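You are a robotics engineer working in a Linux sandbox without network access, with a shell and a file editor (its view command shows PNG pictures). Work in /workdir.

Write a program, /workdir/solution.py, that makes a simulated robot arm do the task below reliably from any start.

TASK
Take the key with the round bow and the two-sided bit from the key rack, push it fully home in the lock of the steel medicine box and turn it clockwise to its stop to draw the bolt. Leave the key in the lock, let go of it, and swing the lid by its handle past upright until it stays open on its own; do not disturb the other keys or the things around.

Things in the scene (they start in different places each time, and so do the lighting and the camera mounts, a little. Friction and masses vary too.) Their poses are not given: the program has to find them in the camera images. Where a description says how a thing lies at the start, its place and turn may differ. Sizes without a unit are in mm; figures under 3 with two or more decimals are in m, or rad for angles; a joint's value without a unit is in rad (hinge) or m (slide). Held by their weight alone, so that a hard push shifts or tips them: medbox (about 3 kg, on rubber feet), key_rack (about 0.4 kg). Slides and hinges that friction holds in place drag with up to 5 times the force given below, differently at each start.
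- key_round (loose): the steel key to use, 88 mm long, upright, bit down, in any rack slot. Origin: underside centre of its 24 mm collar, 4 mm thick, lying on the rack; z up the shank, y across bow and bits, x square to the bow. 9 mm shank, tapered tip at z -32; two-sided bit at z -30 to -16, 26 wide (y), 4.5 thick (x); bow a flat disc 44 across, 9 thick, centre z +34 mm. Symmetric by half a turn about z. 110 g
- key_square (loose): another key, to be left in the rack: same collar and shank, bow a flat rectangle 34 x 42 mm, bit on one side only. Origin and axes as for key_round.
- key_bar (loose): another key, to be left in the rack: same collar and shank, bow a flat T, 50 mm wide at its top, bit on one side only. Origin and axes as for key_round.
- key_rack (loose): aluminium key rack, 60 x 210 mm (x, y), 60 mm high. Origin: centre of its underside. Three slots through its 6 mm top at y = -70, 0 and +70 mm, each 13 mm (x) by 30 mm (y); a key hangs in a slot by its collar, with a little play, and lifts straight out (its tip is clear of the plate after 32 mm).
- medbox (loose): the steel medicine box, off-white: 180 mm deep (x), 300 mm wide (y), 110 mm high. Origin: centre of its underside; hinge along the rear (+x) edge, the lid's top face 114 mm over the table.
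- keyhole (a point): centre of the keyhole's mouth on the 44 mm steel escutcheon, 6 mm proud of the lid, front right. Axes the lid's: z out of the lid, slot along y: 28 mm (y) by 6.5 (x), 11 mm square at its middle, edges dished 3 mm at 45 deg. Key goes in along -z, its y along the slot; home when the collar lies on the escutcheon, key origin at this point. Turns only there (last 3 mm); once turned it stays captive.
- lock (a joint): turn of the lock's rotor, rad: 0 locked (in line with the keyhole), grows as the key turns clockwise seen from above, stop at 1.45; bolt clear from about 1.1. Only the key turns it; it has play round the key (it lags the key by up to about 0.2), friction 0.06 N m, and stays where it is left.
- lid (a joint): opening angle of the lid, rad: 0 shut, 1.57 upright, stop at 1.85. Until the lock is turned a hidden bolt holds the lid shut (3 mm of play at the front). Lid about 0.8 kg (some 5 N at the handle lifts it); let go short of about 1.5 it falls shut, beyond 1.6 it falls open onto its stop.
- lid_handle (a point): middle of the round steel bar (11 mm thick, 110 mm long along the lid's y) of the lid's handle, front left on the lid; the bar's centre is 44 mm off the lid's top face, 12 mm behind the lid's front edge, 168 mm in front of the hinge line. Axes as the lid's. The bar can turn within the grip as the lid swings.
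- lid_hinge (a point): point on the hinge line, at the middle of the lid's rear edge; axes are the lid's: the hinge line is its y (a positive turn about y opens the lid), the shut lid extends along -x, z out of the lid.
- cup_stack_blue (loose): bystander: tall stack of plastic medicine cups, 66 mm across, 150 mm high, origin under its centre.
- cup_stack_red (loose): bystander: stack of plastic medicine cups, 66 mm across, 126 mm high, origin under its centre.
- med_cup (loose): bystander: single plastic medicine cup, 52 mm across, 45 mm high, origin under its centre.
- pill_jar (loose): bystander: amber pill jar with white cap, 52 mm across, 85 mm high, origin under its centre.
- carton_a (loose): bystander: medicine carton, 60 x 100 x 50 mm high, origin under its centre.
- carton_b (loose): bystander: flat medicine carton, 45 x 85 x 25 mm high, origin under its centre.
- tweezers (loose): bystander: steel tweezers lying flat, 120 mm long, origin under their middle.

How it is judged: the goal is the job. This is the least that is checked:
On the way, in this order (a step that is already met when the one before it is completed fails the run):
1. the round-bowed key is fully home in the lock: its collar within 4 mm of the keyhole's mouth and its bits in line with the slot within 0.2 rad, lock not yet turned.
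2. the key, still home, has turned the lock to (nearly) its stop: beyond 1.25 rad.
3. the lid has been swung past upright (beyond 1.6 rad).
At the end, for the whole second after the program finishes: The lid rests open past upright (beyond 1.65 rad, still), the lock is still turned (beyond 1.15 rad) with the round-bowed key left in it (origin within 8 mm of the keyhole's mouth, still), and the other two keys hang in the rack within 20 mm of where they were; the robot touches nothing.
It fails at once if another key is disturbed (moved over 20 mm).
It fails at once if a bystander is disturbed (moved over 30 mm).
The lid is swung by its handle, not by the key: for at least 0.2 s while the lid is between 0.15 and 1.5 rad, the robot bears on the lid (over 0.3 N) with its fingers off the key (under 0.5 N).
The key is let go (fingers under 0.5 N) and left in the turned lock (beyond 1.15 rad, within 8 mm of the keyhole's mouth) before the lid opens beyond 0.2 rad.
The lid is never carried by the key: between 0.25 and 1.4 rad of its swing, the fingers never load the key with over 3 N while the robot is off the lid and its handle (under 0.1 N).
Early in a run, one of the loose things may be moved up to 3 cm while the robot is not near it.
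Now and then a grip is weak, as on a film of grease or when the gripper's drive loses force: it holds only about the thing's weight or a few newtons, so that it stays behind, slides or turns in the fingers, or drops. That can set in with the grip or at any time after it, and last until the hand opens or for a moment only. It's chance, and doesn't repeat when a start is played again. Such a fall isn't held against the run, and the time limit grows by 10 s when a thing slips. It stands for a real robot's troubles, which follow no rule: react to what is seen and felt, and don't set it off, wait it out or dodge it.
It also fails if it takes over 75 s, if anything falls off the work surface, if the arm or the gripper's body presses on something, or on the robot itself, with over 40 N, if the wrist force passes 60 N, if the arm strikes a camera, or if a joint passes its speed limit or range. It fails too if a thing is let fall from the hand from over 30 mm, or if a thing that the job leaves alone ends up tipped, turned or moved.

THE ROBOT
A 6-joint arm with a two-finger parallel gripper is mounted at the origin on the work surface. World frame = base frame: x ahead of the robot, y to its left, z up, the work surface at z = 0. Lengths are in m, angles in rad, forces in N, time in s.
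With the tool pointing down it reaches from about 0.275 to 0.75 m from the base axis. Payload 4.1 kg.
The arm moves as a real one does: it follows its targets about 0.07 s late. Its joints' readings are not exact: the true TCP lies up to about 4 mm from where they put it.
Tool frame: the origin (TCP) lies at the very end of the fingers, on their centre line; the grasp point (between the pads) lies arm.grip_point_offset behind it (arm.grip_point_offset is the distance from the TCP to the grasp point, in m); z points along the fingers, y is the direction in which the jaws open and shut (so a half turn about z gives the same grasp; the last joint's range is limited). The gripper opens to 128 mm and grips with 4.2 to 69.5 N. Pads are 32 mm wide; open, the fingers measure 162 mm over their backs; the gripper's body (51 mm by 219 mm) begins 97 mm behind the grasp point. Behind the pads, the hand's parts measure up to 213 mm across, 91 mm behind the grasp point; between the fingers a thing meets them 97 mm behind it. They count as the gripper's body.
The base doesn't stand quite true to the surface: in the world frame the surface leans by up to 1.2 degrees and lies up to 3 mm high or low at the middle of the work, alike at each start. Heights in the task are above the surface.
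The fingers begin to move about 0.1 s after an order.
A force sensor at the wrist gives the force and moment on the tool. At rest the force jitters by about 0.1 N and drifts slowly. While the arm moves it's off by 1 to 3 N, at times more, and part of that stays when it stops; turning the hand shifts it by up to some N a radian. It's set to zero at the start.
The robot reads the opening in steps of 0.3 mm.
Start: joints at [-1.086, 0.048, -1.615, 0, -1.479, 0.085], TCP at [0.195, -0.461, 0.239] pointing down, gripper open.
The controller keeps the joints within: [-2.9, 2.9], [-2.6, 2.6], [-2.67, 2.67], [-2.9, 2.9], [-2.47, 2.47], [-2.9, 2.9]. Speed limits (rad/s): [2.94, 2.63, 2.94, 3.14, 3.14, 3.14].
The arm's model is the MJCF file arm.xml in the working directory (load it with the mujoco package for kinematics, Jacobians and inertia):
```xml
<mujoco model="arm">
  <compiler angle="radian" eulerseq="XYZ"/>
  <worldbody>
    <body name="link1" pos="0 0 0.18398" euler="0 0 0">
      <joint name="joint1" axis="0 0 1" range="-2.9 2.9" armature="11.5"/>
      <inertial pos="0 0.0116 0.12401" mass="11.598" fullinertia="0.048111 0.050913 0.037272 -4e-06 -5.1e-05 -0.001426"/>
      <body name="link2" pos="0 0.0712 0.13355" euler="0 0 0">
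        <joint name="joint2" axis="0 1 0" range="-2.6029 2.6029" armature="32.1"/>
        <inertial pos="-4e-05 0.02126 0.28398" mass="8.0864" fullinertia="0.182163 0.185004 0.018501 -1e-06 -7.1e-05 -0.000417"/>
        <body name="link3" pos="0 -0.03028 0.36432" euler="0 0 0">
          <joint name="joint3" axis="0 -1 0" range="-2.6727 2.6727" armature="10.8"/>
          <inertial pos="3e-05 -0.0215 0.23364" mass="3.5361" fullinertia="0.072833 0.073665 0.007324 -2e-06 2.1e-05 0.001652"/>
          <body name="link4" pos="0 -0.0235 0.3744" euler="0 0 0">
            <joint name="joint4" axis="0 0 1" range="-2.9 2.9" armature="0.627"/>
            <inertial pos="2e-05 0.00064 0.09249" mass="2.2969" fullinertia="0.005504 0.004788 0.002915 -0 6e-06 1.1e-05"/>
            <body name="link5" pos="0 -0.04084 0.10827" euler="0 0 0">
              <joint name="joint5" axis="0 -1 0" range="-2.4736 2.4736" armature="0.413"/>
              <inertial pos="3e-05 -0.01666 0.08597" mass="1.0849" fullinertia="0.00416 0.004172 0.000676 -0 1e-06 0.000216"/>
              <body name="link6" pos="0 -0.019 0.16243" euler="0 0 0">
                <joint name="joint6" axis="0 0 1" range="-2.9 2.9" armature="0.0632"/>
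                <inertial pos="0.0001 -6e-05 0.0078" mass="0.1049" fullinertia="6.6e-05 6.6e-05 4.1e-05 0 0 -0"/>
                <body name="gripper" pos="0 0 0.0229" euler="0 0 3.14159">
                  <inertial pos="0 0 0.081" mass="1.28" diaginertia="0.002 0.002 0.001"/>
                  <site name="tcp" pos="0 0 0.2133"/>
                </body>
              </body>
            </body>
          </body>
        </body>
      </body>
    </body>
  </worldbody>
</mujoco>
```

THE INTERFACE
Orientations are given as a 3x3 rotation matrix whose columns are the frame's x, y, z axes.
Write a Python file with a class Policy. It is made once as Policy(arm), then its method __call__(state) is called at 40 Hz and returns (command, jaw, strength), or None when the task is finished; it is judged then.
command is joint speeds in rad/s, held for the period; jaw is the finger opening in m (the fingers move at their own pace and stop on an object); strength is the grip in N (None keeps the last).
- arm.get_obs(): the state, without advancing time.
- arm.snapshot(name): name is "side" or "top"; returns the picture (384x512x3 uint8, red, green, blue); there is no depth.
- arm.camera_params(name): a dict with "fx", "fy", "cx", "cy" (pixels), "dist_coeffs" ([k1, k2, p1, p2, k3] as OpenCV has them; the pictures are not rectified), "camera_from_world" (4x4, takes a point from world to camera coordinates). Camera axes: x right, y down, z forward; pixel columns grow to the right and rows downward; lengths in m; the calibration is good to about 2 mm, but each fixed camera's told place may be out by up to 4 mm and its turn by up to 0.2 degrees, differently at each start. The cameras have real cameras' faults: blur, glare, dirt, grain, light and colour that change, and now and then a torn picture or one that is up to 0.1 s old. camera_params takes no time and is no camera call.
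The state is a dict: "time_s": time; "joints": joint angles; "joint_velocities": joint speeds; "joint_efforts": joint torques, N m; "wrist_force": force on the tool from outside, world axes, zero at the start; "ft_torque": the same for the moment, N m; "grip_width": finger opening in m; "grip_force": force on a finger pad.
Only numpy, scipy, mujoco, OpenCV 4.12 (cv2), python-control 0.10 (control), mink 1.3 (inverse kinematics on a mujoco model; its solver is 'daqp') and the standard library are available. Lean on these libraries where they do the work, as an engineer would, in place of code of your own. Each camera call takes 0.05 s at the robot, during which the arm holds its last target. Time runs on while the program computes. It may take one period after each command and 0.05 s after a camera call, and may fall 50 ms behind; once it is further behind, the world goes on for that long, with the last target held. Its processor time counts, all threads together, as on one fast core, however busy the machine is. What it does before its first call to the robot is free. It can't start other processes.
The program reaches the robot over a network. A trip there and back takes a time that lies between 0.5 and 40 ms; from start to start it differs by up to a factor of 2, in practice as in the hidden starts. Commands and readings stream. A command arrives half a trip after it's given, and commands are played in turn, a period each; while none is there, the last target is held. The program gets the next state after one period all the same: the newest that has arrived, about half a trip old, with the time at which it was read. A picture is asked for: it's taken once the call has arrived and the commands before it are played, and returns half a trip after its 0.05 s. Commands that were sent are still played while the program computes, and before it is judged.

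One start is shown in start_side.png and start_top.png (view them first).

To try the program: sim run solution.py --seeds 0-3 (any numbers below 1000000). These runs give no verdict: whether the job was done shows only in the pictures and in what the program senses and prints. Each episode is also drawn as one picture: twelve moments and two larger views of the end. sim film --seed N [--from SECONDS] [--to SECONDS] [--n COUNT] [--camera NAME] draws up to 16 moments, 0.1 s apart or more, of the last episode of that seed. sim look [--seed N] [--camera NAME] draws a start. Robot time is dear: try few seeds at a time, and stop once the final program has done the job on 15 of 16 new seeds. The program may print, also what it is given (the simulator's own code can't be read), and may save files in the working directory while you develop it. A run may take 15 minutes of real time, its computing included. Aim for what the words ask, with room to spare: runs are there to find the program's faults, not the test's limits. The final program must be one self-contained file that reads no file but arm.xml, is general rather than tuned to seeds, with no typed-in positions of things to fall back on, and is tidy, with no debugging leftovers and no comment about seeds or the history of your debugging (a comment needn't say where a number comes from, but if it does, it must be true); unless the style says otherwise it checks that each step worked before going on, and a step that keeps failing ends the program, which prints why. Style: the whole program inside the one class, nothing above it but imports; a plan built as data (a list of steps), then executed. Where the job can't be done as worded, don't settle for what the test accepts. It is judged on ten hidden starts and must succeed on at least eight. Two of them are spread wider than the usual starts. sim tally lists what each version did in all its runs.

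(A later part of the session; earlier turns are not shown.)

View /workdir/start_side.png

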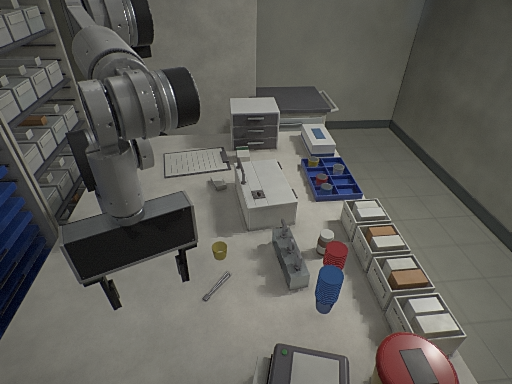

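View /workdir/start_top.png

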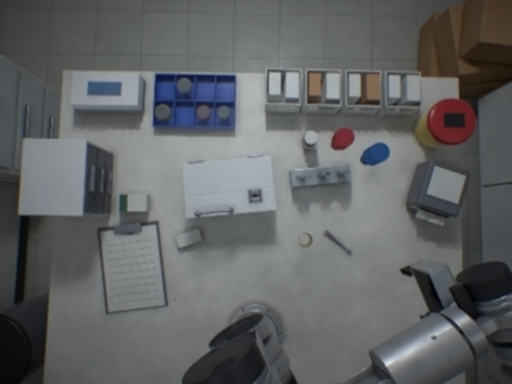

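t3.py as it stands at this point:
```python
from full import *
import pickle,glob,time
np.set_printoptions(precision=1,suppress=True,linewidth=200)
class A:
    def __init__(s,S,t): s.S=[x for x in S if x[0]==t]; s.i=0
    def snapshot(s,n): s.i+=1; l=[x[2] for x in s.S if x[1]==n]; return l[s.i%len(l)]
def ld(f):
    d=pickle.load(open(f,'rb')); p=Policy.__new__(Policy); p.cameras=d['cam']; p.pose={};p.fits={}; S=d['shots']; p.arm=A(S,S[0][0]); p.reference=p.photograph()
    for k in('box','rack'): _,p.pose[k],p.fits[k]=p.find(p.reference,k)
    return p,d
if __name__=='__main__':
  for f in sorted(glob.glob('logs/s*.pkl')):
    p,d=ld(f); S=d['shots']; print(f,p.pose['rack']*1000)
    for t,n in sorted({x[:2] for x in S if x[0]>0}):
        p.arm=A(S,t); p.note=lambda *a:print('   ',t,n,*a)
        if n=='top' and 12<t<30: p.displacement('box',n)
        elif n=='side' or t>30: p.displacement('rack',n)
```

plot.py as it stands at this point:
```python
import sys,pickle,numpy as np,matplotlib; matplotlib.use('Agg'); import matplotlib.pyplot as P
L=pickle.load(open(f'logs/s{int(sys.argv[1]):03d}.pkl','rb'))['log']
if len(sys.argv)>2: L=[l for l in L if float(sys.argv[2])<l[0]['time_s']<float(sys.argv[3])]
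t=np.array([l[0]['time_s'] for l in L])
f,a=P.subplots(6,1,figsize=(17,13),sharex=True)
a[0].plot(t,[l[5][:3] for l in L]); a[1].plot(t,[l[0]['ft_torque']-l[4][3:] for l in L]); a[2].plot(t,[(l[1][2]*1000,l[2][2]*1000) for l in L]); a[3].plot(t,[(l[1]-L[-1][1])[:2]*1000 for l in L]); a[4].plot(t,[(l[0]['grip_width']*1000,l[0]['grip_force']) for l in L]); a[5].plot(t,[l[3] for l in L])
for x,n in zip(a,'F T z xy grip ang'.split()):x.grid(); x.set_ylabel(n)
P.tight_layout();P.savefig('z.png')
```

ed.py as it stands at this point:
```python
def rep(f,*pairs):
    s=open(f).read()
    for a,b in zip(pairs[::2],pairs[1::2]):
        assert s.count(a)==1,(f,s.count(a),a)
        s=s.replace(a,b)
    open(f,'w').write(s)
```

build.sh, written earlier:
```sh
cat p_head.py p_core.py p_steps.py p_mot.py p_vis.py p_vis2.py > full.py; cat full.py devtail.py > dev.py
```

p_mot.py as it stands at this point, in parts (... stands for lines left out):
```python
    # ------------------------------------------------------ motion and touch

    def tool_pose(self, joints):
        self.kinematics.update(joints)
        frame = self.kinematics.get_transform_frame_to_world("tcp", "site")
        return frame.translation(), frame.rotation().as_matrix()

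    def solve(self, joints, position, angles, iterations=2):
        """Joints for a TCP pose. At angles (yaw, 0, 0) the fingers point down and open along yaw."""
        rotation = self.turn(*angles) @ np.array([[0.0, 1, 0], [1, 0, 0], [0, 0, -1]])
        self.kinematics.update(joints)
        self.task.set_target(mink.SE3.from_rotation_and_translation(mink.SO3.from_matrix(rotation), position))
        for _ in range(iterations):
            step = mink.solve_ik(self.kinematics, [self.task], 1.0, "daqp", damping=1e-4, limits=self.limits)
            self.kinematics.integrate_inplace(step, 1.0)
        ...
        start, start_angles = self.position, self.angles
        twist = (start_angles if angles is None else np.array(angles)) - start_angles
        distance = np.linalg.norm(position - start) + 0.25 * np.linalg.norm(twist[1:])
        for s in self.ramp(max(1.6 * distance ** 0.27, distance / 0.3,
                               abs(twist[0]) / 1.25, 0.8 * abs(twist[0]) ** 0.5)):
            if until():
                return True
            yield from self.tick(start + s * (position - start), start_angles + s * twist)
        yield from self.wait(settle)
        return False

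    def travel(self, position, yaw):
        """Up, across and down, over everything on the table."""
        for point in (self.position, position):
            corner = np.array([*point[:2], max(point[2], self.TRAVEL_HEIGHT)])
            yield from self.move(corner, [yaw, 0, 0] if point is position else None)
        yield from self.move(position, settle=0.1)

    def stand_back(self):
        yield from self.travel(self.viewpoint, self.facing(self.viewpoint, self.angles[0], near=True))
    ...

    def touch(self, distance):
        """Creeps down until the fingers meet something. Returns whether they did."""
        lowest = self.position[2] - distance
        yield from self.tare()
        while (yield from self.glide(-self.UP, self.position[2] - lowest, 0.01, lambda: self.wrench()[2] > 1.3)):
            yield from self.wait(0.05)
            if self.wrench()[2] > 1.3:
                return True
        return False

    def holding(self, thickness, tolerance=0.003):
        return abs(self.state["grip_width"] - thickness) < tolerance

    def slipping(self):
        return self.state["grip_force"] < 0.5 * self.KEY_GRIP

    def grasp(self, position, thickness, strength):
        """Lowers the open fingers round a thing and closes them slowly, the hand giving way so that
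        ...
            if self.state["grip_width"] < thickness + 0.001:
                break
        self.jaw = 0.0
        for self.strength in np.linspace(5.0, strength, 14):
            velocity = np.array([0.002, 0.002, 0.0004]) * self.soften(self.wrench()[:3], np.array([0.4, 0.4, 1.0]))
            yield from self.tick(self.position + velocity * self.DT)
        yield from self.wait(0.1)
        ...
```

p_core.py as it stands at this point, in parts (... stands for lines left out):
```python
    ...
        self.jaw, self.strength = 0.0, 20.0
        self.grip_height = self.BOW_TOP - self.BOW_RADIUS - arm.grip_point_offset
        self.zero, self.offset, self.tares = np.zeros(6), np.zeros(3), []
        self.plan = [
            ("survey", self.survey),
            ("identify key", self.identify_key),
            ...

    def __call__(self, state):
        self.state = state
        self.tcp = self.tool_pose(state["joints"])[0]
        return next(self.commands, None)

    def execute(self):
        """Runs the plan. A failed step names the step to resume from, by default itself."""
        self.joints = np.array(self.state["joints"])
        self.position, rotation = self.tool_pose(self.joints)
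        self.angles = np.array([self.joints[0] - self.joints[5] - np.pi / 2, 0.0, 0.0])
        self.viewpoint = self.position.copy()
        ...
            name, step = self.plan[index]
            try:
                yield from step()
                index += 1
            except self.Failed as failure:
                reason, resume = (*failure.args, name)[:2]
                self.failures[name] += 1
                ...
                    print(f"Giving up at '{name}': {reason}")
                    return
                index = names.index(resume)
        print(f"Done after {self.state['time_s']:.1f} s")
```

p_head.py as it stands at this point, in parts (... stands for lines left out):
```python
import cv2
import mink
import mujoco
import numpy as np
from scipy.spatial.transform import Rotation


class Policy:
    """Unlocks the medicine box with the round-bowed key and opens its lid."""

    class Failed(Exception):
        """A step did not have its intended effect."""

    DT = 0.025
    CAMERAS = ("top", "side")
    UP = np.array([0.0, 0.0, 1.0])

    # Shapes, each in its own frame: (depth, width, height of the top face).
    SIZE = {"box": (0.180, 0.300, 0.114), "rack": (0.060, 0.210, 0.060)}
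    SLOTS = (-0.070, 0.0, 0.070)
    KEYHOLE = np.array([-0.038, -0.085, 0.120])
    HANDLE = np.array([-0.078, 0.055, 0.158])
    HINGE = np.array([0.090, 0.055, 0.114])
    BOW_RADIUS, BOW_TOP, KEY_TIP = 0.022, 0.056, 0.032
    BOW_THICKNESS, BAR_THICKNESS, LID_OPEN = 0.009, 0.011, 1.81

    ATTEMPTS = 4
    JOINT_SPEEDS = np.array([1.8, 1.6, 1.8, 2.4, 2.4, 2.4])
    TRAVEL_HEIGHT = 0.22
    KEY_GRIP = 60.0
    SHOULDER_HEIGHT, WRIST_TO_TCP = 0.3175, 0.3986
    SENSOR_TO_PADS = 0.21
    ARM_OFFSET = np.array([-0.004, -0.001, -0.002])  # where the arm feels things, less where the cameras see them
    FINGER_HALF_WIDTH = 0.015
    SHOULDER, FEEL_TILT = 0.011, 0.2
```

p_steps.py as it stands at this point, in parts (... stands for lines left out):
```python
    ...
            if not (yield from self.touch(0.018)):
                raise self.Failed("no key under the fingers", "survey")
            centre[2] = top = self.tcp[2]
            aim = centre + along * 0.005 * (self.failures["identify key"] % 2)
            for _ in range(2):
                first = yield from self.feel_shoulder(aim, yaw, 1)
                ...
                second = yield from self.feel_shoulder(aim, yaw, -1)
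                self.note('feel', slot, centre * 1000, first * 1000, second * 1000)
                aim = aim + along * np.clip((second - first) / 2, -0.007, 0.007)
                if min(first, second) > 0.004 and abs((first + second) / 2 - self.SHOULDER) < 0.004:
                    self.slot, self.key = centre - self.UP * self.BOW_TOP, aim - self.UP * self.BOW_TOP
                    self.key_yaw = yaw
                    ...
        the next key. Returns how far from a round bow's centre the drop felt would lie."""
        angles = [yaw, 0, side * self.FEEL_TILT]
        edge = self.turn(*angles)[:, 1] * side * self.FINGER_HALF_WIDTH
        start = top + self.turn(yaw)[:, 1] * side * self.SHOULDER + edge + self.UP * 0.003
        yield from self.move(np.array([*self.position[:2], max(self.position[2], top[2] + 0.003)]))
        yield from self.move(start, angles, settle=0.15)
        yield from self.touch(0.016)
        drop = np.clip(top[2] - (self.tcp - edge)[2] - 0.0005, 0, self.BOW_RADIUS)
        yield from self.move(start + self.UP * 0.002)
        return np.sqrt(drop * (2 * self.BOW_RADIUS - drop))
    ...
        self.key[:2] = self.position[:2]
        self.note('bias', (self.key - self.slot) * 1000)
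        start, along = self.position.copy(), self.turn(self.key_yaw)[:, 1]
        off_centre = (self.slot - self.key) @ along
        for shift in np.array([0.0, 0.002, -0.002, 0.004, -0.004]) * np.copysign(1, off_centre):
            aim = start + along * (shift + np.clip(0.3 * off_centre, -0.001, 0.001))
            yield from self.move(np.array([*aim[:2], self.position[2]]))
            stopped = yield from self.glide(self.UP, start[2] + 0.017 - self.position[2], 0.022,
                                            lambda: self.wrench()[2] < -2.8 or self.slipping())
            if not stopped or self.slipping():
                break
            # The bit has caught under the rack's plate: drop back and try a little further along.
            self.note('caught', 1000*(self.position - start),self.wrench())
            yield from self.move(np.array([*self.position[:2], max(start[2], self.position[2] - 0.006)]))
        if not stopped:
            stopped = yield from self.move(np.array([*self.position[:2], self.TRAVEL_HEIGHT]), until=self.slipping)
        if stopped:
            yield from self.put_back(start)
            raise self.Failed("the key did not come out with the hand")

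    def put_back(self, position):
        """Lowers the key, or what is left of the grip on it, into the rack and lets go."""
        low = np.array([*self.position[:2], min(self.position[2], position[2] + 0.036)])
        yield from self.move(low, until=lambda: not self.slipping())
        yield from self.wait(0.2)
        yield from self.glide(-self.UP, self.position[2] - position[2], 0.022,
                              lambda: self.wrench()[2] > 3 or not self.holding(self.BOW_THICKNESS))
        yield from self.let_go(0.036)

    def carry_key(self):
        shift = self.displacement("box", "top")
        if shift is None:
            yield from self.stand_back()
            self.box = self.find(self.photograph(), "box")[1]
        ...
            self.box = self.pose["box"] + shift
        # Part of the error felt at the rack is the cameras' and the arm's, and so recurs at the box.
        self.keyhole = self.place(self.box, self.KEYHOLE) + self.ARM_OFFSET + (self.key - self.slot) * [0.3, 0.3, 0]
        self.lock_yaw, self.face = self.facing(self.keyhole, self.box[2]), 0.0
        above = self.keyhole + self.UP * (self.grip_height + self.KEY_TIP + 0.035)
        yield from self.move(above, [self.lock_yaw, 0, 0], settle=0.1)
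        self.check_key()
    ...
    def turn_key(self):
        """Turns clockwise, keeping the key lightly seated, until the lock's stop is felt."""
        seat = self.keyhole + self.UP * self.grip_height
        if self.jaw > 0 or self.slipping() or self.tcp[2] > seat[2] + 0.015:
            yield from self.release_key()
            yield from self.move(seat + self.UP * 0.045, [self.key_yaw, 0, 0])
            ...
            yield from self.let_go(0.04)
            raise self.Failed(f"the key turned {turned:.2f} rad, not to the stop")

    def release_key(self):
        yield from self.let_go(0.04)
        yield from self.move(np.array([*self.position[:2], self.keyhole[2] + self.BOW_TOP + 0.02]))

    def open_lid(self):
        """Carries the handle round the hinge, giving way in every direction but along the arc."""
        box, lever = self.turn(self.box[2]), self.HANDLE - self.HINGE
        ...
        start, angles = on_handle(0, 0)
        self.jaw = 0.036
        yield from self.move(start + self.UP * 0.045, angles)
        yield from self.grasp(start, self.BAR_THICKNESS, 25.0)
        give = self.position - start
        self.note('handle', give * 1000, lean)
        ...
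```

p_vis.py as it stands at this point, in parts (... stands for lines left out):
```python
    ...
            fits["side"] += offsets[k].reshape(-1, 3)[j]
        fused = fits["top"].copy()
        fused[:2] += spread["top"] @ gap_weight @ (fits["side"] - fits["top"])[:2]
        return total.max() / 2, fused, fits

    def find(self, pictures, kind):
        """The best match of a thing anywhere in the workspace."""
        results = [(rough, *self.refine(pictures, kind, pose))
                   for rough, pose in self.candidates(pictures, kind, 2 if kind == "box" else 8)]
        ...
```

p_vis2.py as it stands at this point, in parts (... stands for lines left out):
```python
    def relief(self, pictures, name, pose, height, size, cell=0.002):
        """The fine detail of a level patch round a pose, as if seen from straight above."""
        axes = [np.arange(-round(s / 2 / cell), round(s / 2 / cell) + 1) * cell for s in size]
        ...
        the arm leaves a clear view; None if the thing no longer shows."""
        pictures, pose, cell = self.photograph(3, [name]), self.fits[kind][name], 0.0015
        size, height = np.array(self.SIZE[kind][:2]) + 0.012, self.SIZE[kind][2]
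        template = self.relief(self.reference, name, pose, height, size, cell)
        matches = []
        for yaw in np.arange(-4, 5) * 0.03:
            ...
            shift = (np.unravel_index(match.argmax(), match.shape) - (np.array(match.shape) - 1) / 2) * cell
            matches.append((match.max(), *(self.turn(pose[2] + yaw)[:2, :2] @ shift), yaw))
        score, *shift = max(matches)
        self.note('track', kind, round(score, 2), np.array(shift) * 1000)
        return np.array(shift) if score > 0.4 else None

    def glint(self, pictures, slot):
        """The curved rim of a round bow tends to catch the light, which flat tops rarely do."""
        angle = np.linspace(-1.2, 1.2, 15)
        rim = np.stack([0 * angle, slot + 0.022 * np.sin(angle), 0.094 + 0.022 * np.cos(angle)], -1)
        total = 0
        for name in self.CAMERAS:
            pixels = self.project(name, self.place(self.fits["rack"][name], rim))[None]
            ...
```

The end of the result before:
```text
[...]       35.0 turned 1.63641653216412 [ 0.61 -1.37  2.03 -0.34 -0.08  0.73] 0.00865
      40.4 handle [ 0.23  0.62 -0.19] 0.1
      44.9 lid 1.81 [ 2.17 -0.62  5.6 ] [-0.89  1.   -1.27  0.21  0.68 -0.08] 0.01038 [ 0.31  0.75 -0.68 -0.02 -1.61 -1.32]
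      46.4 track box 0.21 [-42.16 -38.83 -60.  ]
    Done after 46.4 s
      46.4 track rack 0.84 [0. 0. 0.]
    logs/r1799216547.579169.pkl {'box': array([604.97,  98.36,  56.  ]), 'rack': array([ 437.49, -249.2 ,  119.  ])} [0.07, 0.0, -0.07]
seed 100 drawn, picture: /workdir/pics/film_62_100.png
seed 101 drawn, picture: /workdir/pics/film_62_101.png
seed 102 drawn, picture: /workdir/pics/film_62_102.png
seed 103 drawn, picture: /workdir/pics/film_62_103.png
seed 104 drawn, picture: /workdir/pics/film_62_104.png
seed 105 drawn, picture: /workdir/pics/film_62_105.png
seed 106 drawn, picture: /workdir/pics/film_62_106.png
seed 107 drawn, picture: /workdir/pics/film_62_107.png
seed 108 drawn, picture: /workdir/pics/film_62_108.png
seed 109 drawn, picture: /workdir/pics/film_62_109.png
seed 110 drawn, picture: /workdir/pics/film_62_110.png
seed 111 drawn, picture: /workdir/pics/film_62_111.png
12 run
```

```bash
cd /workdir; python - <<'E'
from t3 import *
for f in sorted(glob.glob('logs/s1??.pkl'))+sorted(glob.glob('logs/s0??.pkl'))[:18]:
    p,d=ld(f); res=sorted([(r+5*q,q,po) for r,c in p.candidates(p.reference,'rack',8) for q,po,_ in [p.refine(p.reference,'rack',c)]],key=lambda r:-r[0])
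    o=[x for x in res if np.linalg.norm(x[2][:2]-res[0][2][:2])>.012]
    L=d['log']; s=''
    if 's1' in f:
        tb=[n[0] for n in d['notes'] if n[1]=='feel'][-1]; M=[l for l in L if 4.5<l[0]['time_s']<tb+1]
        F=np.array([l[5][:3] for l in M]); s=f'touch max fz {F[:,2].max():.1f} lat {np.hypot(F[:,0],F[:,1]).max():.1f} contacts {(np.diff((F[:,2]>2.5)*1)>0).sum()}'
        g=np.array([l[0]['grip_force'] for l in L]); w=np.array([l[0]['grip_width'] for l in L]); 
    print(f,round(res[0][1],2),round(res[0][0]-o[0][0],2),s)
E
python plot.py 111 13 21
```

View /workdir/z.png

```text
logs/s100.pkl 0.68 1.46 touch max fz 7.5 lat 6.2 contacts 1
logs/s101.pkl 0.7 1.83 touch max fz 7.9 lat 1.2 contacts 3
logs/s102.pkl 0.78 2.35 touch max fz 12.4 lat 1.9 contacts 5
logs/s103.pkl 0.64 1.67 touch max fz 6.3 lat 1.1 contacts 2
logs/s104.pkl 0.67 2.38 touch max fz 9.4 lat 1.1 contacts 2
logs/s105.pkl 0.6 1.69 touch max fz 8.5 lat 1.9 contacts 3
logs/s106.pkl 0.71 0.91 touch max fz 7.4 lat 1.2 contacts 3
logs/s107.pkl 0.64 1.81 touch max fz 9.3 lat 1.2 contacts 4
logs/s108.pkl 0.64 1.46 touch max fz 9.7 lat 3.8 contacts 3
logs/s109.pkl 0.64 1.46 touch max fz 7.9 lat 4.4 contacts 2
logs/s110.pkl 0.76 2.41 touch max fz 9.0 lat 2.0 contacts 3
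logs/s111.pkl 0.65 1.14 touch max fz 9.4 lat 1.1 contacts 3
logs/s000.pkl 0.67 2.0 
logs/s001.pkl 0.67 1.78 
logs/s002.pkl 0.78 0.33 
logs/s003.pkl 0.74 1.3 
logs/s004.pkl 0.62 2.11 
logs/s005.pkl 0.66 1.36 
logs/s006.pkl 0.56 1.8 
logs/s007.pkl 0.75 2.17 
logs/s009.pkl 0.67 1.94 
logs/s010.pkl 0.66 2.28 
logs/s011.pkl 0.58 0.69 
logs/s012.pkl 0.77 1.75 
logs/s013.pkl 0.73 2.3 
logs/s014.pkl 0.72 1.25 
logs/s015.pkl 0.79 2.02 
logs/s016.pkl 0.77 2.26 
logs/s017.pkl 0.67 1.07
```

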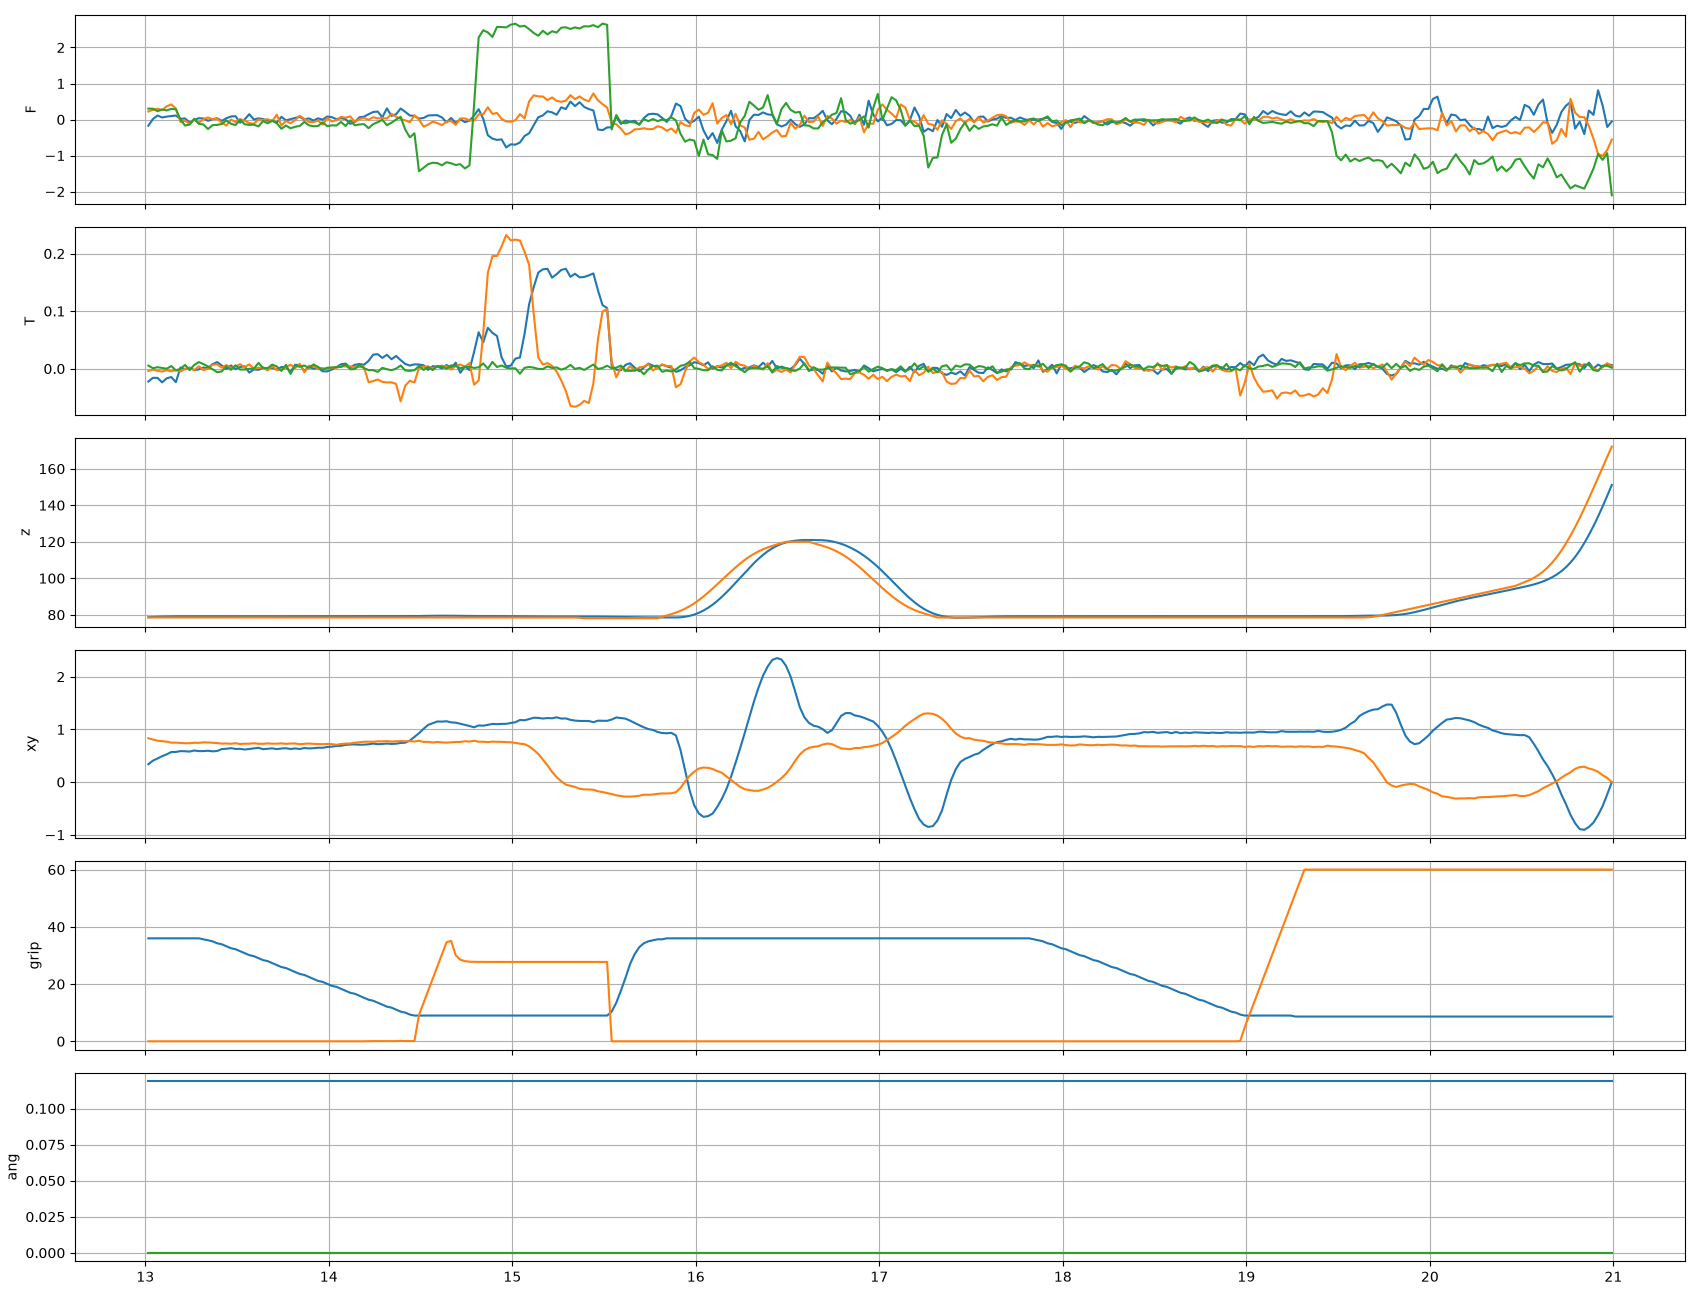

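```bash
cd /workdir; python - <<'E'
import pickle,glob,numpy as np
o=[]
for f in sorted(glob.glob('logs/s1??.pkl')):
    d=pickle.load(open(f,'rb')); tb=[n[0] for n in d['notes'] if n[1]=='bias'][-1]; te=[n[0] for n in d['notes'] if n[1]=='turned'][-1]
    o.append(round(min(l[0]['grip_force'] for l in d['log'] if tb<=l[0]['time_s']<te),1))
print(o)
from ed import rep
rep('p_mot.py','0.5 * self.KEY_GRIP','0.85 * self.KEY_GRIP','''    def slipping(self):
''','''    def slipping(self):
        """Whether the grip on the key has lost force."""
''','''        lowest = self.position[2] - distance
        yield from self.tare()
        while (yield from self.glide(-self.UP, self.position[2] - lowest, 0.01, lambda: self.wrench()[2] > 1.3)):
            yield from self.wait(0.05)
            if self.wrench()[2] > 1.3:
''','''        def contact():
            force = self.wrench()[:3]
            return force[2] > 1.3 or np.linalg.norm(force) > 1.8

        lowest = self.position[2] - distance
        yield from self.tare()
        while (yield from self.glide(-self.UP, self.position[2] - lowest, 0.01, contact)):
            yield from self.wait(0.05)
            if contact():
''','''    def tool_pose(self, joints):
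        self.kinematics.update(joints)
        frame = self.kinematics.get_transform_frame_to_world("tcp", "site")
        return frame.translation(), frame.rotation().as_matrix()
''','''    def tcp_at(self, joints):
        self.kinematics.update(joints)
        return self.kinematics.get_transform_frame_to_world("tcp", "site").translation()
''',', angles, iterations=2)',', angles)','range(iterations)','range(2)',
'''        yield from self.move(position, settle=0.1)
''','''        yield from self.move(position, settle=0.1)
''','''        for point in (self.position, position):
            corner = np.array([*point[:2], max(point[2], self.TRAVEL_HEIGHT)])
            yield from self.move(corner, [yaw, 0, 0] if point is position else None)
        yield from self.move(position, settle=0.1)
''','''        yield from self.move_to_height(max(self.position[2], self.TRAVEL_HEIGHT))
        yield from self.move(position, [yaw, 0, 0], settle=0.15)
''','''"""Up, across and down, over everything on the table."""''','''"""Up and across, over everything on the table."""''',
'    def travel(','''    def move_to_height(self, height, until=lambda: False):
        return (yield from self.move(np.array([*self.position[:2], height]), until=until))

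    def travel(''','''        for s in self.ramp(max(1.6 * distance ** 0.27, distance / 0.3,
                               abs(twist[0]) / 1.25, 0.8 * abs(twist[0]) ** 0.5)):
''','''        seconds = max(1.6 * distance ** 0.27, distance / 0.3, abs(twist[0]) / 1.25, 0.8 * abs(twist[0]) ** 0.5)
        for s in self.ramp(seconds):
''','''        for self.strength in np.linspace(5.0, strength, 14):
''','''        for squeeze in np.linspace(5.0, strength, 14):
            self.strength = squeeze
''')
rep('p_core.py','self.tool_pose(state["joints"])[0]','self.tcp_at(state["joints"])','self.position, rotation = self.tool_pose(self.joints)','self.position = self.tcp_at(self.joints)',
'''        self.plan = [''','''        self.state = self.tcp = None  # latest readings
        self.joints = self.position = self.angles = None  # latest targets
        self.plan = [''','''                index += 1
''','''                print(f"{self.state['time_s']:.1f} s, {name}: done")
                index += 1
''','''        print(f"Done after {self.state['time_s']:.1f} s")
''','',"A failed step names the step to resume from, by default itself.","Steps are generators of commands; one that fails says where to resume.")
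rep('p_head.py','[-0.004, -0.001, -0.002]','[-0.004, 0.0005, -0.002]')
rep('p_steps.py','''        off_centre = (self.slot - self.key) @ along
        for shift in np.array([0.0, 0.002, -0.002, 0.004, -0.004]) * np.copysign(1, off_centre):
            aim = start + along * (shift + np.clip(0.3 * off_centre, -0.001, 0.001))
            yield from self.move(np.array([*aim[:2], self.position[2]]))
            stopped = yield from self.glide(self.UP, start[2] + 0.017 - self.position[2], 0.022,
''','''        inwards = along * np.copysign(1, (self.slot - self.key) @ along)
        for shift in (0.0, 0.002, -0.002, 0.004, -0.004):
            yield from self.move(np.array([*(start + inwards * shift)[:2], self.position[2]]))
            stopped = yield from self.glide(self.UP, start[2] + 0.016 - self.position[2], 0.016,
''','self.move(np.array([*self.position[:2], max(start[2], self.position[2] - 0.006)]))','self.move_to_height(max(start[2], self.position[2] - 0.006))',
'self.move(np.array([*self.position[:2], self.TRAVEL_HEIGHT]), until=self.slipping)','self.move_to_height(self.TRAVEL_HEIGHT, until=self.slipping)',
'''        low = np.array([*self.position[:2], min(self.position[2], position[2] + 0.036)])
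        yield from self.move(low, until=lambda: not self.slipping())
''','''        yield from self.move_to_height(min(self.position[2], position[2] + 0.036), until=lambda: not self.slipping())
''','self.move(np.array([*self.position[:2], max(self.position[2], top[2] + 0.003)]))','self.move_to_height(max(self.position[2], top[2] + 0.003))',
'self.move(np.array([*self.position[:2], self.keyhole[2] + self.BOW_TOP + 0.02]))','self.move_to_height(self.keyhole[2] + self.BOW_TOP + 0.02)',
'''            raise self.Failed("the key did not come out with the hand")''','''            raise self.Failed("the key slipped or stuck on its way out of the rack")''',
'''    def carry_key(self):
''','''    def carry_key(self):
        """Looks again for the box, which may have been nudged, and brings the key over its keyhole."""
''','''        if self.jaw > 0 or self.slipping() or''','''        # A key that is let go, held weakly or held only by its top needs a fresh grip.
        if self.jaw > 0 or self.slipping() or''','''    def release_key(self):
        yield from self.let_go(0.04)
''','''    def release_key(self):
        yield from self.let_go(0.04)
        if self.state["grip_force"] > 0.5 or self.state["grip_width"] < 0.03:
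            raise self.Failed("the fingers have not come off the key")
''','''            aim = centre + along * 0.005''','''            # A second round aims a little further along, in case the cameras put the rack short.
            aim = centre + along * 0.005''',
'top[2] - (self.tcp - edge)[2] - 0.0005','top[2] - (self.tcp - edge)[2] - self.EDGE_ROUNDING',
'''        self.lock_yaw, self.face = self.facing(self.keyhole, self.box[2]), 0.0
''','''        self.lock_yaw = self.facing(self.keyhole, self.box[2])
        self.face = 0.0  # mm above its expected height at which the key's tip meets the escutcheon
''')
rep('p_vis.py','return total.max() / 2, fused, fits','return total.max() / 2, fused, fits','''"""The best match of a thing anywhere in the workspace."""''','''"""The best match of a thing anywhere in the workspace: quality, pose and pose per camera."""''')
rep('p_vis2.py','height, size, cell=0.002','height, size, cell','''        rim = np.stack([0 * angle, slot + 0.022 * np.sin(angle), 0.094 + 0.022 * np.cos(angle)], -1)
''','''        centre = np.array([0, slot, self.SIZE["rack"][2] + self.BOW_TOP - self.BOW_RADIUS])
        rim = centre + self.BOW_RADIUS * np.stack([0 * angle, np.sin(angle), np.cos(angle)], -1)
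''')
open('p_head.py','w').write('''import cv2
import mink
import mujoco
import numpy as np
from scipy.spatial.transform import Rotation


class Policy:
    """Unlocks the medicine box with the round-bowed key and opens its lid.

    The cameras find the box and the rack to a few mm; touch does the rest. Poses of things are
    (x, y, yaw), the hand's attitude is (yaw, pitch, roll) from pointing straight down.
    """

    class Failed(Exception):
        """A step did not work. Arguments: why, and optionally the step to resume from (None: stop)."""

    DT = 0.025
    ATTEMPTS = 4
    CAMERAS = ("top", "side")
    UP = np.array([0.0, 0.0, 1.0])

    # Shapes of the things, each in its own frame. SIZE is (depth, width, height of the top face).
    SIZE = {"box": (0.180, 0.300, 0.114), "rack": (0.060, 0.210, 0.060)}
    SLOTS = (-0.070, 0.0, 0.070)
    KEYHOLE = np.array([-0.038, -0.085, 0.120])
    HANDLE = np.array([-0.078, 0.055, 0.158])
    HINGE = np.array([0.090, 0.055, 0.114])  # the point of the hinge line behind the handle
    BOW_RADIUS, BOW_TOP, BOW_THICKNESS, KEY_TIP = 0.022, 0.056, 0.009, 0.032
    BAR_THICKNESS = 0.011

    # The robot.
    JOINT_SPEEDS = np.array([1.8, 1.6, 1.8, 2.4, 2.4, 2.4])
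    SHOULDER_HEIGHT, WRIST_TO_TCP, SENSOR_TO_PADS = 0.3175, 0.3986, 0.21
    FINGER_HALF_WIDTH, EDGE_ROUNDING = 0.015, 0.0005
    ARM_OFFSET = np.array([-0.004, 0.0005, -0.002])  # calibration: where things are felt less where they are seen

    # How the job is done.
    TRAVEL_HEIGHT = 0.22
    FEEL_OFFSET, FEEL_TILT = 0.011, 0.2  # where beside its top a bow is felt, and the hand's roll there
    KEY_GRIP, HANDLE_GRIP = 60.0, 25.0
    LID_OPEN = 1.81  # just short of the lid's stop

''')
s=open('p_steps.py').read().replace('self.SHOULDER)','self.FEEL_OFFSET)').replace('self.SHOULDER +','self.FEEL_OFFSET +').replace('self.BAR_THICKNESS, 25.0','self.BAR_THICKNESS, self.HANDLE_GRIP'); open('p_steps.py','w').write(s)
E
sh build.sh; grep -v "self.note(" full.py > solution.py; python -m pyflakes solution.py 2>/dev/null; awk 'length>120' solution.py; wc -l solution.py; sed -n 40,430p solution.py
```

```text
[60.0, 60.0, 60.0, 60.0, 60.0, 60.0, 60.0, 60.0, 60.0, 60.0, 60.0, 60.0]
693 solution.py
    FEEL_OFFSET, FEEL_TILT = 0.011, 0.2  # where beside its top a bow is felt, and the hand's roll there
    KEY_GRIP, HANDLE_GRIP = 60.0, 25.0
    LID_OPEN = 1.81  # just short of the lid's stop

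    def __init__(self, arm):
        self.arm = arm
        self.cameras = {name: arm.camera_params(name) for name in self.CAMERAS}
        model = mujoco.MjModel.from_xml_path("arm.xml")
        model.joint("joint3").range[1] = -0.25  # the elbow must never straighten
        self.kinematics = mink.Configuration(model)
        self.task = mink.FrameTask("tcp", "site", position_cost=1.0, orientation_cost=0.5)
        self.limits = [mink.ConfigurationLimit(model, min_distance_from_limits=0.03)]
        self.pose, self.fits = {}, {}
        self.jaw, self.strength = 0.0, 20.0
        self.grip_height = self.BOW_TOP - self.BOW_RADIUS - arm.grip_point_offset
        self.zero, self.offset, self.tares = np.zeros(6), np.zeros(3), []
        self.state = self.tcp = None  # latest readings
        self.joints = self.position = self.angles = None  # latest targets
        self.plan = [
            ("survey", self.survey),
            ("identify key", self.identify_key),
            ("take key", self.take_key),
            ("carry key", self.carry_key),
            ("insert key", self.insert_key),
            ("turn key", self.turn_key),
            ("release key", self.release_key),
            ("open lid", self.open_lid),
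        ]
        self.commands = self.execute()

    def __call__(self, state):
        self.state = state
        self.tcp = self.tcp_at(state["joints"])
        return next(self.commands, None)

    def execute(self):
        """Runs the plan. Steps are generators of commands; one that fails says where to resume."""
        self.joints = np.array(self.state["joints"])
        self.position = self.tcp_at(self.joints)
        self.angles = np.array([self.joints[0] - self.joints[5] - np.pi / 2, 0.0, 0.0])
        self.viewpoint = self.position.copy()
        self.tares.append((self.turn(*self.angles), np.array(self.state["wrist_force"])))
        names = [name for name, _ in self.plan]
        self.failures, index = dict.fromkeys(names, 0), 0
        while index < len(self.plan):
            name, step = self.plan[index]
            try:
                yield from step()
                print(f"{self.state['time_s']:.1f} s, {name}: done")
                index += 1
            except self.Failed as failure:
                reason, resume = (*failure.args, name)[:2]
                self.failures[name] += 1
                print(f"{self.state['time_s']:.1f} s, {name}: {reason}")
                if resume is None or self.failures[name] >= self.ATTEMPTS:
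                    print(f"Giving up at '{name}': {reason}")
                    return
                index = names.index(resume)

    # ----------------------------------------------------------------- steps

    def survey(self):
        """Finds the box and the rack, with the arm out of both cameras' way."""
        if np.linalg.norm(self.position - self.viewpoint) > 0.01:
            yield from self.stand_back()
        pictures = self.photograph()
        for kind in ("box", "rack"):
            quality, self.pose[kind], self.fits[kind] = self.find(pictures, kind)
            if quality < 0.42:
                raise self.Failed(f"cannot see the {kind}")
        self.reference = pictures
        self.slots = sorted(self.SLOTS, key=lambda y: -self.glint(pictures, y))

    def identify_key(self):
        """Feels the top of the likeliest bow: only the round one falls away to both sides."""
        rack = self.pose["rack"]
        top = self.SIZE["rack"][2] + self.BOW_TOP + self.ARM_OFFSET[2]
        above = self.place(rack, [0, self.slots[0], self.TRAVEL_HEIGHT])
        yaw = self.facing(above, rack[2])
        self.jaw = 0.0
        yield from self.travel(above, yaw)
        shift = self.displacement("rack", "side")
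        if shift is None or np.linalg.norm(shift * [1, 1, 0.1]) > 0.005:
            raise self.Failed("the rack has moved", "survey")
        along = self.turn(yaw)[:, 1]
        for slot in self.slots:
            centre = self.place(rack, [0, slot, 0]) + self.ARM_OFFSET
            centre[2] = top
            yield from self.move(centre + self.UP * 0.006, [yaw, 0, 0], settle=0.15)
            if not (yield from self.touch(0.018)):
                raise self.Failed("no key under the fingers", "survey")
            centre[2] = top = self.tcp[2]
            # A second round aims a little further along, in case the cameras put the rack short.
            aim = centre + along * 0.005 * (self.failures["identify key"] % 2)
            for _ in range(2):
                first = yield from self.feel_shoulder(aim, yaw, 1)
                if first < 0.003:
                    break
                second = yield from self.feel_shoulder(aim, yaw, -1)
                aim = aim + along * np.clip((second - first) / 2, -0.007, 0.007)
                if min(first, second) > 0.004 and abs((first + second) / 2 - self.FEEL_OFFSET) < 0.004:
                    self.slot, self.key = centre - self.UP * self.BOW_TOP, aim - self.UP * self.BOW_TOP
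                    self.key_yaw = yaw
                    return
        raise self.Failed("none of the bows feels round", "survey")

    def feel_shoulder(self, top, yaw, side):
        """Touches a bow beside its top with one edge of the fingertips, the other edge raised clear of
        the next key. Returns how far from a round bow's centre the drop felt would lie."""
        angles = [yaw, 0, side * self.FEEL_TILT]
        edge = self.turn(*angles)[:, 1] * side * self.FINGER_HALF_WIDTH
        start = top + self.turn(yaw)[:, 1] * side * self.FEEL_OFFSET + edge + self.UP * 0.003
        yield from self.move_to_height(max(self.position[2], top[2] + 0.003))
        yield from self.move(start, angles, settle=0.15)
        yield from self.touch(0.016)
        drop = np.clip(top[2] - (self.tcp - edge)[2] - self.EDGE_ROUNDING, 0, self.BOW_RADIUS)
        yield from self.move(start + self.UP * 0.002)
        return np.sqrt(drop * (2 * self.BOW_RADIUS - drop))

    def take_key(self):
        """Grips the bow by its faces and draws the key out of its slot."""
        self.jaw = 0.036
        yield from self.move(self.key + self.UP * (self.BOW_TOP + 0.008), [self.key_yaw, 0, 0])
        yield from self.grasp(self.key + self.UP * self.grip_height, self.BOW_THICKNESS, self.KEY_GRIP)
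        self.key[:2] = self.position[:2]
        start, along = self.position.copy(), self.turn(self.key_yaw)[:, 1]
        inwards = along * np.copysign(1, (self.slot - self.key) @ along)
        for shift in (0.0, 0.002, -0.002, 0.004, -0.004):
            yield from self.move(np.array([*(start + inwards * shift)[:2], self.position[2]]))
            stopped = yield from self.glide(self.UP, start[2] + 0.016 - self.position[2], 0.016,
                                            lambda: self.wrench()[2] < -2.8 or self.slipping())
            if not stopped or self.slipping():
                break
            # The bit has caught under the rack's plate: drop back and try a little further along.
            yield from self.move_to_height(max(start[2], self.position[2] - 0.006))
        if not stopped:
            stopped = yield from self.move_to_height(self.TRAVEL_HEIGHT, until=self.slipping)
        if stopped:
            yield from self.put_back(start)
            raise self.Failed("the key slipped or stuck on its way out of the rack")

    def put_back(self, position):
        """Lowers the key, or what is left of the grip on it, into the rack and lets go."""
        yield from self.move_to_height(min(self.position[2], position[2] + 0.036), until=lambda: not self.slipping())
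        yield from self.wait(0.2)
        yield from self.glide(-self.UP, self.position[2] - position[2], 0.022,
                              lambda: self.wrench()[2] > 3 or not self.holding(self.BOW_THICKNESS))
        yield from self.let_go(0.036)

    def carry_key(self):
        """Looks again for the box, which may have been nudged, and brings the key over its keyhole."""
        shift = self.displacement("box", "top")
        if shift is None:
            yield from self.stand_back()
            self.box = self.find(self.photograph(), "box")[1]
        else:
            self.box = self.pose["box"] + shift
        # Part of the error felt at the rack is the cameras' and the arm's, and so recurs at the box.
        self.keyhole = self.place(self.box, self.KEYHOLE) + self.ARM_OFFSET + (self.key - self.slot) * [0.3, 0.3, 0]
        self.lock_yaw = self.facing(self.keyhole, self.box[2])
        self.face = 0.0  # mm above its expected height at which the key's tip meets the escutcheon
        above = self.keyhole + self.UP * (self.grip_height + self.KEY_TIP + 0.035)
        yield from self.move(above, [self.lock_yaw, 0, 0], settle=0.1)
        self.check_key()

    def check_key(self):
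        if not self.holding(self.BOW_THICKNESS):
            raise self.Failed("the key has fallen out of the fingers", None)

    def sink(self, x, y):
        """How far the key sinks into the dished keyhole when it is x, y off centre and sticks (all in mm).
        The tapered tip goes first; 2 mm later the bit meets the escutcheon."""
        x, y = abs(x), abs(y)
        tip = np.clip(np.maximum(7.25 - np.maximum(x, y), np.minimum(5 - x, 15.75 - y)), 0, 2)
        return tip + np.clip(4 - np.maximum(x, y), 0, 3)

    def insert_key(self):
        """Tries the likeliest spot. The height at which a miss lands updates the belief about the hole."""
        mouth = self.keyhole + self.UP * (self.grip_height + self.KEY_TIP)
        frame = self.turn(self.lock_yaw) / 1000
        x, y = np.meshgrid(np.arange(-18.0, 18.1, 0.5), np.arange(-18.0, 18.1, 0.5), indexing="ij")
        belief, faces = (1 + (x * x + y * y) / 60) ** -3, []
        yield from self.tare()
        yield from self.glide(-self.UP, self.position[2] - mouth[2] - 0.008, 0.025, lambda: self.wrench()[2] > 2)
        for _ in range(14):
            yield from self.push_down(mouth[2] - self.KEY_TIP - 0.022)
            seat, landed = self.position.copy(), np.linalg.solve(frame, self.tcp - mouth)
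            if landed[2] < self.face - 12:
                break
            self.check_key()
            self.face = landed[2]
            # If the hole were at x, y, the escutcheon's face would be at this height; all tries must agree.
            faces.append(landed[2] + self.sink(landed[0] - x, landed[1] - y))
            belief *= np.where(np.maximum(abs(landed[0] - x), abs(landed[1] - y)) < 3, 0.05, 1)
            misfit = (faces - np.median(faces, axis=0)) / 0.4
            chance = cv2.blur(belief * np.prod(np.exp(-misfit ** 2 / 2) + 0.05, axis=0), (11, 11))
            best = np.unravel_index(chance.argmax(), chance.shape)
            yield from self.move(seat + self.UP * 0.0055)
            aim = np.array([*(mouth + frame @ [x[best], y[best], 0])[:2], self.position[2]])
            if (yield from self.move(aim, [self.lock_yaw, 0, 0], until=lambda: np.hypot(*self.wrench()[:2]) > 5)):
                # It will not move sideways, so it is in: it had slid down in the fingers.
                yield from self.move(seat + self.UP * 0.0055)
                yield from self.push_down(seat[2] - self.KEY_TIP)
                break
        else:
            raise self.Failed("cannot find the keyhole", None)
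        self.keyhole[:2] = self.tcp[:2]
        self.lock_yaw = self.key_yaw = self.angles[0]

    def push_down(self, lowest):
        """Pushes down lightly, giving way sideways and in yaw, until there is no more progress."""
        trail = []
        for _ in range(round(7 / self.DT)):
            wrench = self.wrench()
            velocity = 0.0012 * self.soften(wrench[:3], 0.4)
            velocity[2] = -0.014 if wrench[2] < 1.5 else 0.0005 * (wrench[2] - 9)
            spin = 1.0 * self.soften(wrench[5], 0.02)
            yield from self.tick(self.position + velocity * self.DT, self.angles + [spin * self.DT, 0, 0])
            trail = trail + [self.tcp] if wrench[2] > 1.5 else []
            stuck = len(trail) > 16 and np.linalg.norm(trail[-1] - trail[-13]) < 0.0003
            sliding = len(trail) > 4 and self.slipping()
            if stuck or sliding or self.position[2] < lowest or self.state["grip_width"] < 0.004:
                return

    def turn_key(self):
        """Turns clockwise, keeping the key lightly seated, until the lock's stop is felt."""
        seat = self.keyhole + self.UP * self.grip_height
        # A key that is let go, held weakly or held only by its top needs a fresh grip.
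        if self.jaw > 0 or self.slipping() or self.tcp[2] > seat[2] + 0.015:
            yield from self.release_key()
            yield from self.move(seat + self.UP * 0.045, [self.key_yaw, 0, 0])
            yield from self.grasp(seat, self.BOW_THICKNESS, self.KEY_GRIP)
            yield from self.push_down(seat[2] - 0.012)
        speed = 0.0
        while True:
            wrench, turned = self.wrench(), self.lock_yaw - self.angles[0]
            if wrench[5] > 0.65 or turned > 1.95 or not self.holding(self.BOW_THICKNESS, 0.002):
                break
            speed = min(speed + 3 * self.DT, max(0.3, min(0.9, 3 * (1.55 - turned))))
            velocity = np.array([0.0008, 0.0008, 0.0004]) * self.soften(wrench[:3] - self.UP * 4, 1.0)
            velocity[2] *= not self.slipping()
            yield from self.tick(self.position + velocity * self.DT, self.angles - [speed * self.DT, 0, 0])
        held = self.holding(self.BOW_THICKNESS, 0.002)
        yield from self.move(self.position, self.angles + [0.06 if held else 0.15, 0, 0])
        self.key_yaw = self.angles[0]
        if turned > 1.95 and held:
            self.face = (self.tcp[2] - seat[2] - self.KEY_TIP) * 1000
            yield from self.move(self.position + self.UP * 0.01)
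            yield from self.move(self.position, [self.lock_yaw, 0, 0], settle=0.1)
            raise self.Failed("the key turns freely, so it is not in the lock", "insert key")
        if turned < 1.48 or not held:
            yield from self.let_go(0.04)
            raise self.Failed(f"the key turned {turned:.2f} rad, not to the stop")

    def release_key(self):
        yield from self.let_go(0.04)
        if self.state["grip_force"] > 0.5 or self.state["grip_width"] < 0.03:
            raise self.Failed("the fingers have not come off the key")
        yield from self.move_to_height(self.keyhole[2] + self.BOW_TOP + 0.02)

    def open_lid(self):
        """Carries the handle round the hinge, giving way in every direction but along the arc."""
        box, lever = self.turn(self.box[2]), self.HANDLE - self.HINGE
        hinge = self.keyhole + box @ (self.HINGE - self.KEYHOLE)
        yaw = self.facing(hinge, self.box[2])
        outwards = np.sign(np.cos(yaw - self.box[2]))

        def on_handle(angle, lean):
            angles = np.array([yaw, -outwards * lean, 0.0])
            bar = hinge + box @ self.turn(0, angle) @ lever
            return bar - self.turn(*angles)[:, 2] * (self.arm.grip_point_offset + 0.005), angles

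        def stretch(lean):
            position, angles = on_handle(self.LID_OPEN, lean)
            wrist = position + self.turn(*angles)[:, 2] * (self.WRIST_TO_TCP + 0.05)
            return np.linalg.norm(wrist - self.UP * self.SHOULDER_HEIGHT)

        # The open lid's handle may be out of reach of an upright hand, which then leans as the lid rises.
        lean = next((a for a in np.arange(0, 0.5, 0.02) if stretch(a) < 0.82), 0.5)
        start, angles = on_handle(0, 0)
        self.jaw = 0.036
        yield from self.move(start + self.UP * 0.045, angles)
        yield from self.grasp(start, self.BAR_THICKNESS, self.HANDLE_GRIP)
        give = self.position - start
        for s in self.ramp(4.5):
            angle, force = s * self.LID_OPEN, self.wrench()[:3]
            tangent = box @ self.turn(0, angle) @ np.cross([0, 1, 0], lever) / np.linalg.norm(lever)
            resistance = -force @ tangent
            blocked = resistance > (20 if angle < 1.68 else 8) or np.linalg.norm(force) > 30
            if blocked or not self.holding(self.BAR_THICKNESS):
                break
            give += 0.0015 * self.soften(force + resistance * tangent, 1.0) * self.DT
            position, angles = on_handle(angle, lean * s)
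            yield from self.tick(position + give, angles)
        if blocked and angle < 0.15:
            yield from self.move(start + give)
        yield from self.let_go(0.026)
        yield from self.move(self.position + self.turn(*self.angles)[:, 2] * 0.065, settle=0.3)
        if blocked and angle < 0.15:
            raise self.Failed("the bolt still holds the lid", "turn key")
        if angle < 1.3 or self.displacement("box", "side") is not None:
            raise self.Failed(f"the handle was let go at {angle:.2f} rad and the lid fell shut")

    # ------------------------------------------------------ motion and touch

    def tcp_at(self, joints):
        self.kinematics.update(joints)
        return self.kinematics.get_transform_frame_to_world("tcp", "site").translation()

    def solve(self, joints, position, angles):
        """Joints for a TCP pose. At angles (yaw, 0, 0) the fingers point down and open along yaw."""
        rotation = self.turn(*angles) @ np.array([[0.0, 1, 0], [1, 0, 0], [0, 0, -1]])
        self.kinematics.update(joints)
        self.task.set_target(mink.SE3.from_rotation_and_translation(mink.SO3.from_matrix(rotation), position))
        for _ in range(2):
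            step = mink.solve_ik(self.kinematics, [self.task], 1.0, "daqp", damping=1e-4, limits=self.limits)
            self.kinematics.integrate_inplace(step, 1.0)
        return self.kinematics.q

    def facing(self, position, yaw, near=False):
        """Of the equivalent yaws that the last joint can reach, the nearest one or else the one that
        leaves most room for turning clockwise."""
        middle = np.arctan2(position[1], position[0]) - np.pi / 2
        options = [a for a in yaw + np.pi * np.arange(-3, 4) if abs(a - middle) < 2.7]
        return min(options, key=lambda a: abs(a - self.angles[0])) if near else max(options)

    def tick(self, position=None, angles=None):
        """One control period towards a TCP pose, by default the last one."""
        self.position = np.array(self.position if position is None else position)
        self.angles = np.array(self.angles if angles is None else angles, float)
        speed = (self.solve(self.joints, self.position, self.angles) - self.joints) / self.DT
        speed /= max(1.0, abs(speed / self.JOINT_SPEEDS).max())
        self.joints = self.joints + speed * self.DT
        yield speed, self.jaw, self.strength

    def wait(self, seconds):
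        for _ in range(round(seconds / self.DT)):
            yield from self.tick()

    def ramp(self, seconds):
        """Minimum-jerk progress from 0 to 1 per period, led by its acceleration so the arm does not ring."""
        t = np.linspace(0, 1, int(seconds / self.DT) + 2)[1:]
        acceleration = 60 * t * (1 - t) * (1 - 2 * t) / max(seconds, 0.35) ** 2
        return t ** 3 * (10 - 15 * t + 6 * t * t) + 0.0045 * acceleration

    def move(self, position, angles=None, settle=0.0, until=lambda: False):
        """A straight move. Returns True if the condition cut it short."""
        start, start_angles = self.position, self.angles
        twist = (start_angles if angles is None else np.array(angles)) - start_angles
        distance = np.linalg.norm(position - start) + 0.25 * np.linalg.norm(twist[1:])
        seconds = max(1.6 * distance ** 0.27, distance / 0.3, abs(twist[0]) / 1.25, 0.8 * abs(twist[0]) ** 0.5)
        for s in self.ramp(seconds):
            if until():
                return True
            yield from self.tick(start + s * (position - start), start_angles + s * twist)
        yield from self.wait(settle)
        return False

    def move_to_height(self, height, until=lambda: False):
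        return (yield from self.move(np.array([*self.position[:2], height]), until=until))

    def travel(self, position, yaw):
        """Up and across, over everything on the table."""
        yield from self.move_to_height(max(self.position[2], self.TRAVEL_HEIGHT))
        yield from self.move(position, [yaw, 0, 0], settle=0.15)

    def stand_back(self):
        yield from self.travel(self.viewpoint, self.facing(self.viewpoint, self.angles[0], near=True))

    def glide(self, direction, distance, speed, until):
        """A steady move. Returns True if the condition cut it short."""
        for i in range(round(distance / speed / self.DT) + 2):
            if until():
                return True
            yield from self.tick(self.position + direction * speed * min(1, (i + 1) / 4) * self.DT)
        return False

    def wrench(self):
        """Force and moment since the last tare, less the sensor's offset, which turns with the hand."""
        force = self.state["wrist_force"] - self.turn(*self.angles) @ self.offset
        return np.r_[force, self.state["ft_torque"]] - self.zero

    @staticmethod
    def soften(value, dead_band):
        return value - np.clip(value, -dead_band, dead_band)

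    def tare(self):
        """Zeroes the wrench, the hand being free, and refits the sensor's offset to all tares so far."""
        readings = []
        for _ in range(5):
            yield from self.tick()
```

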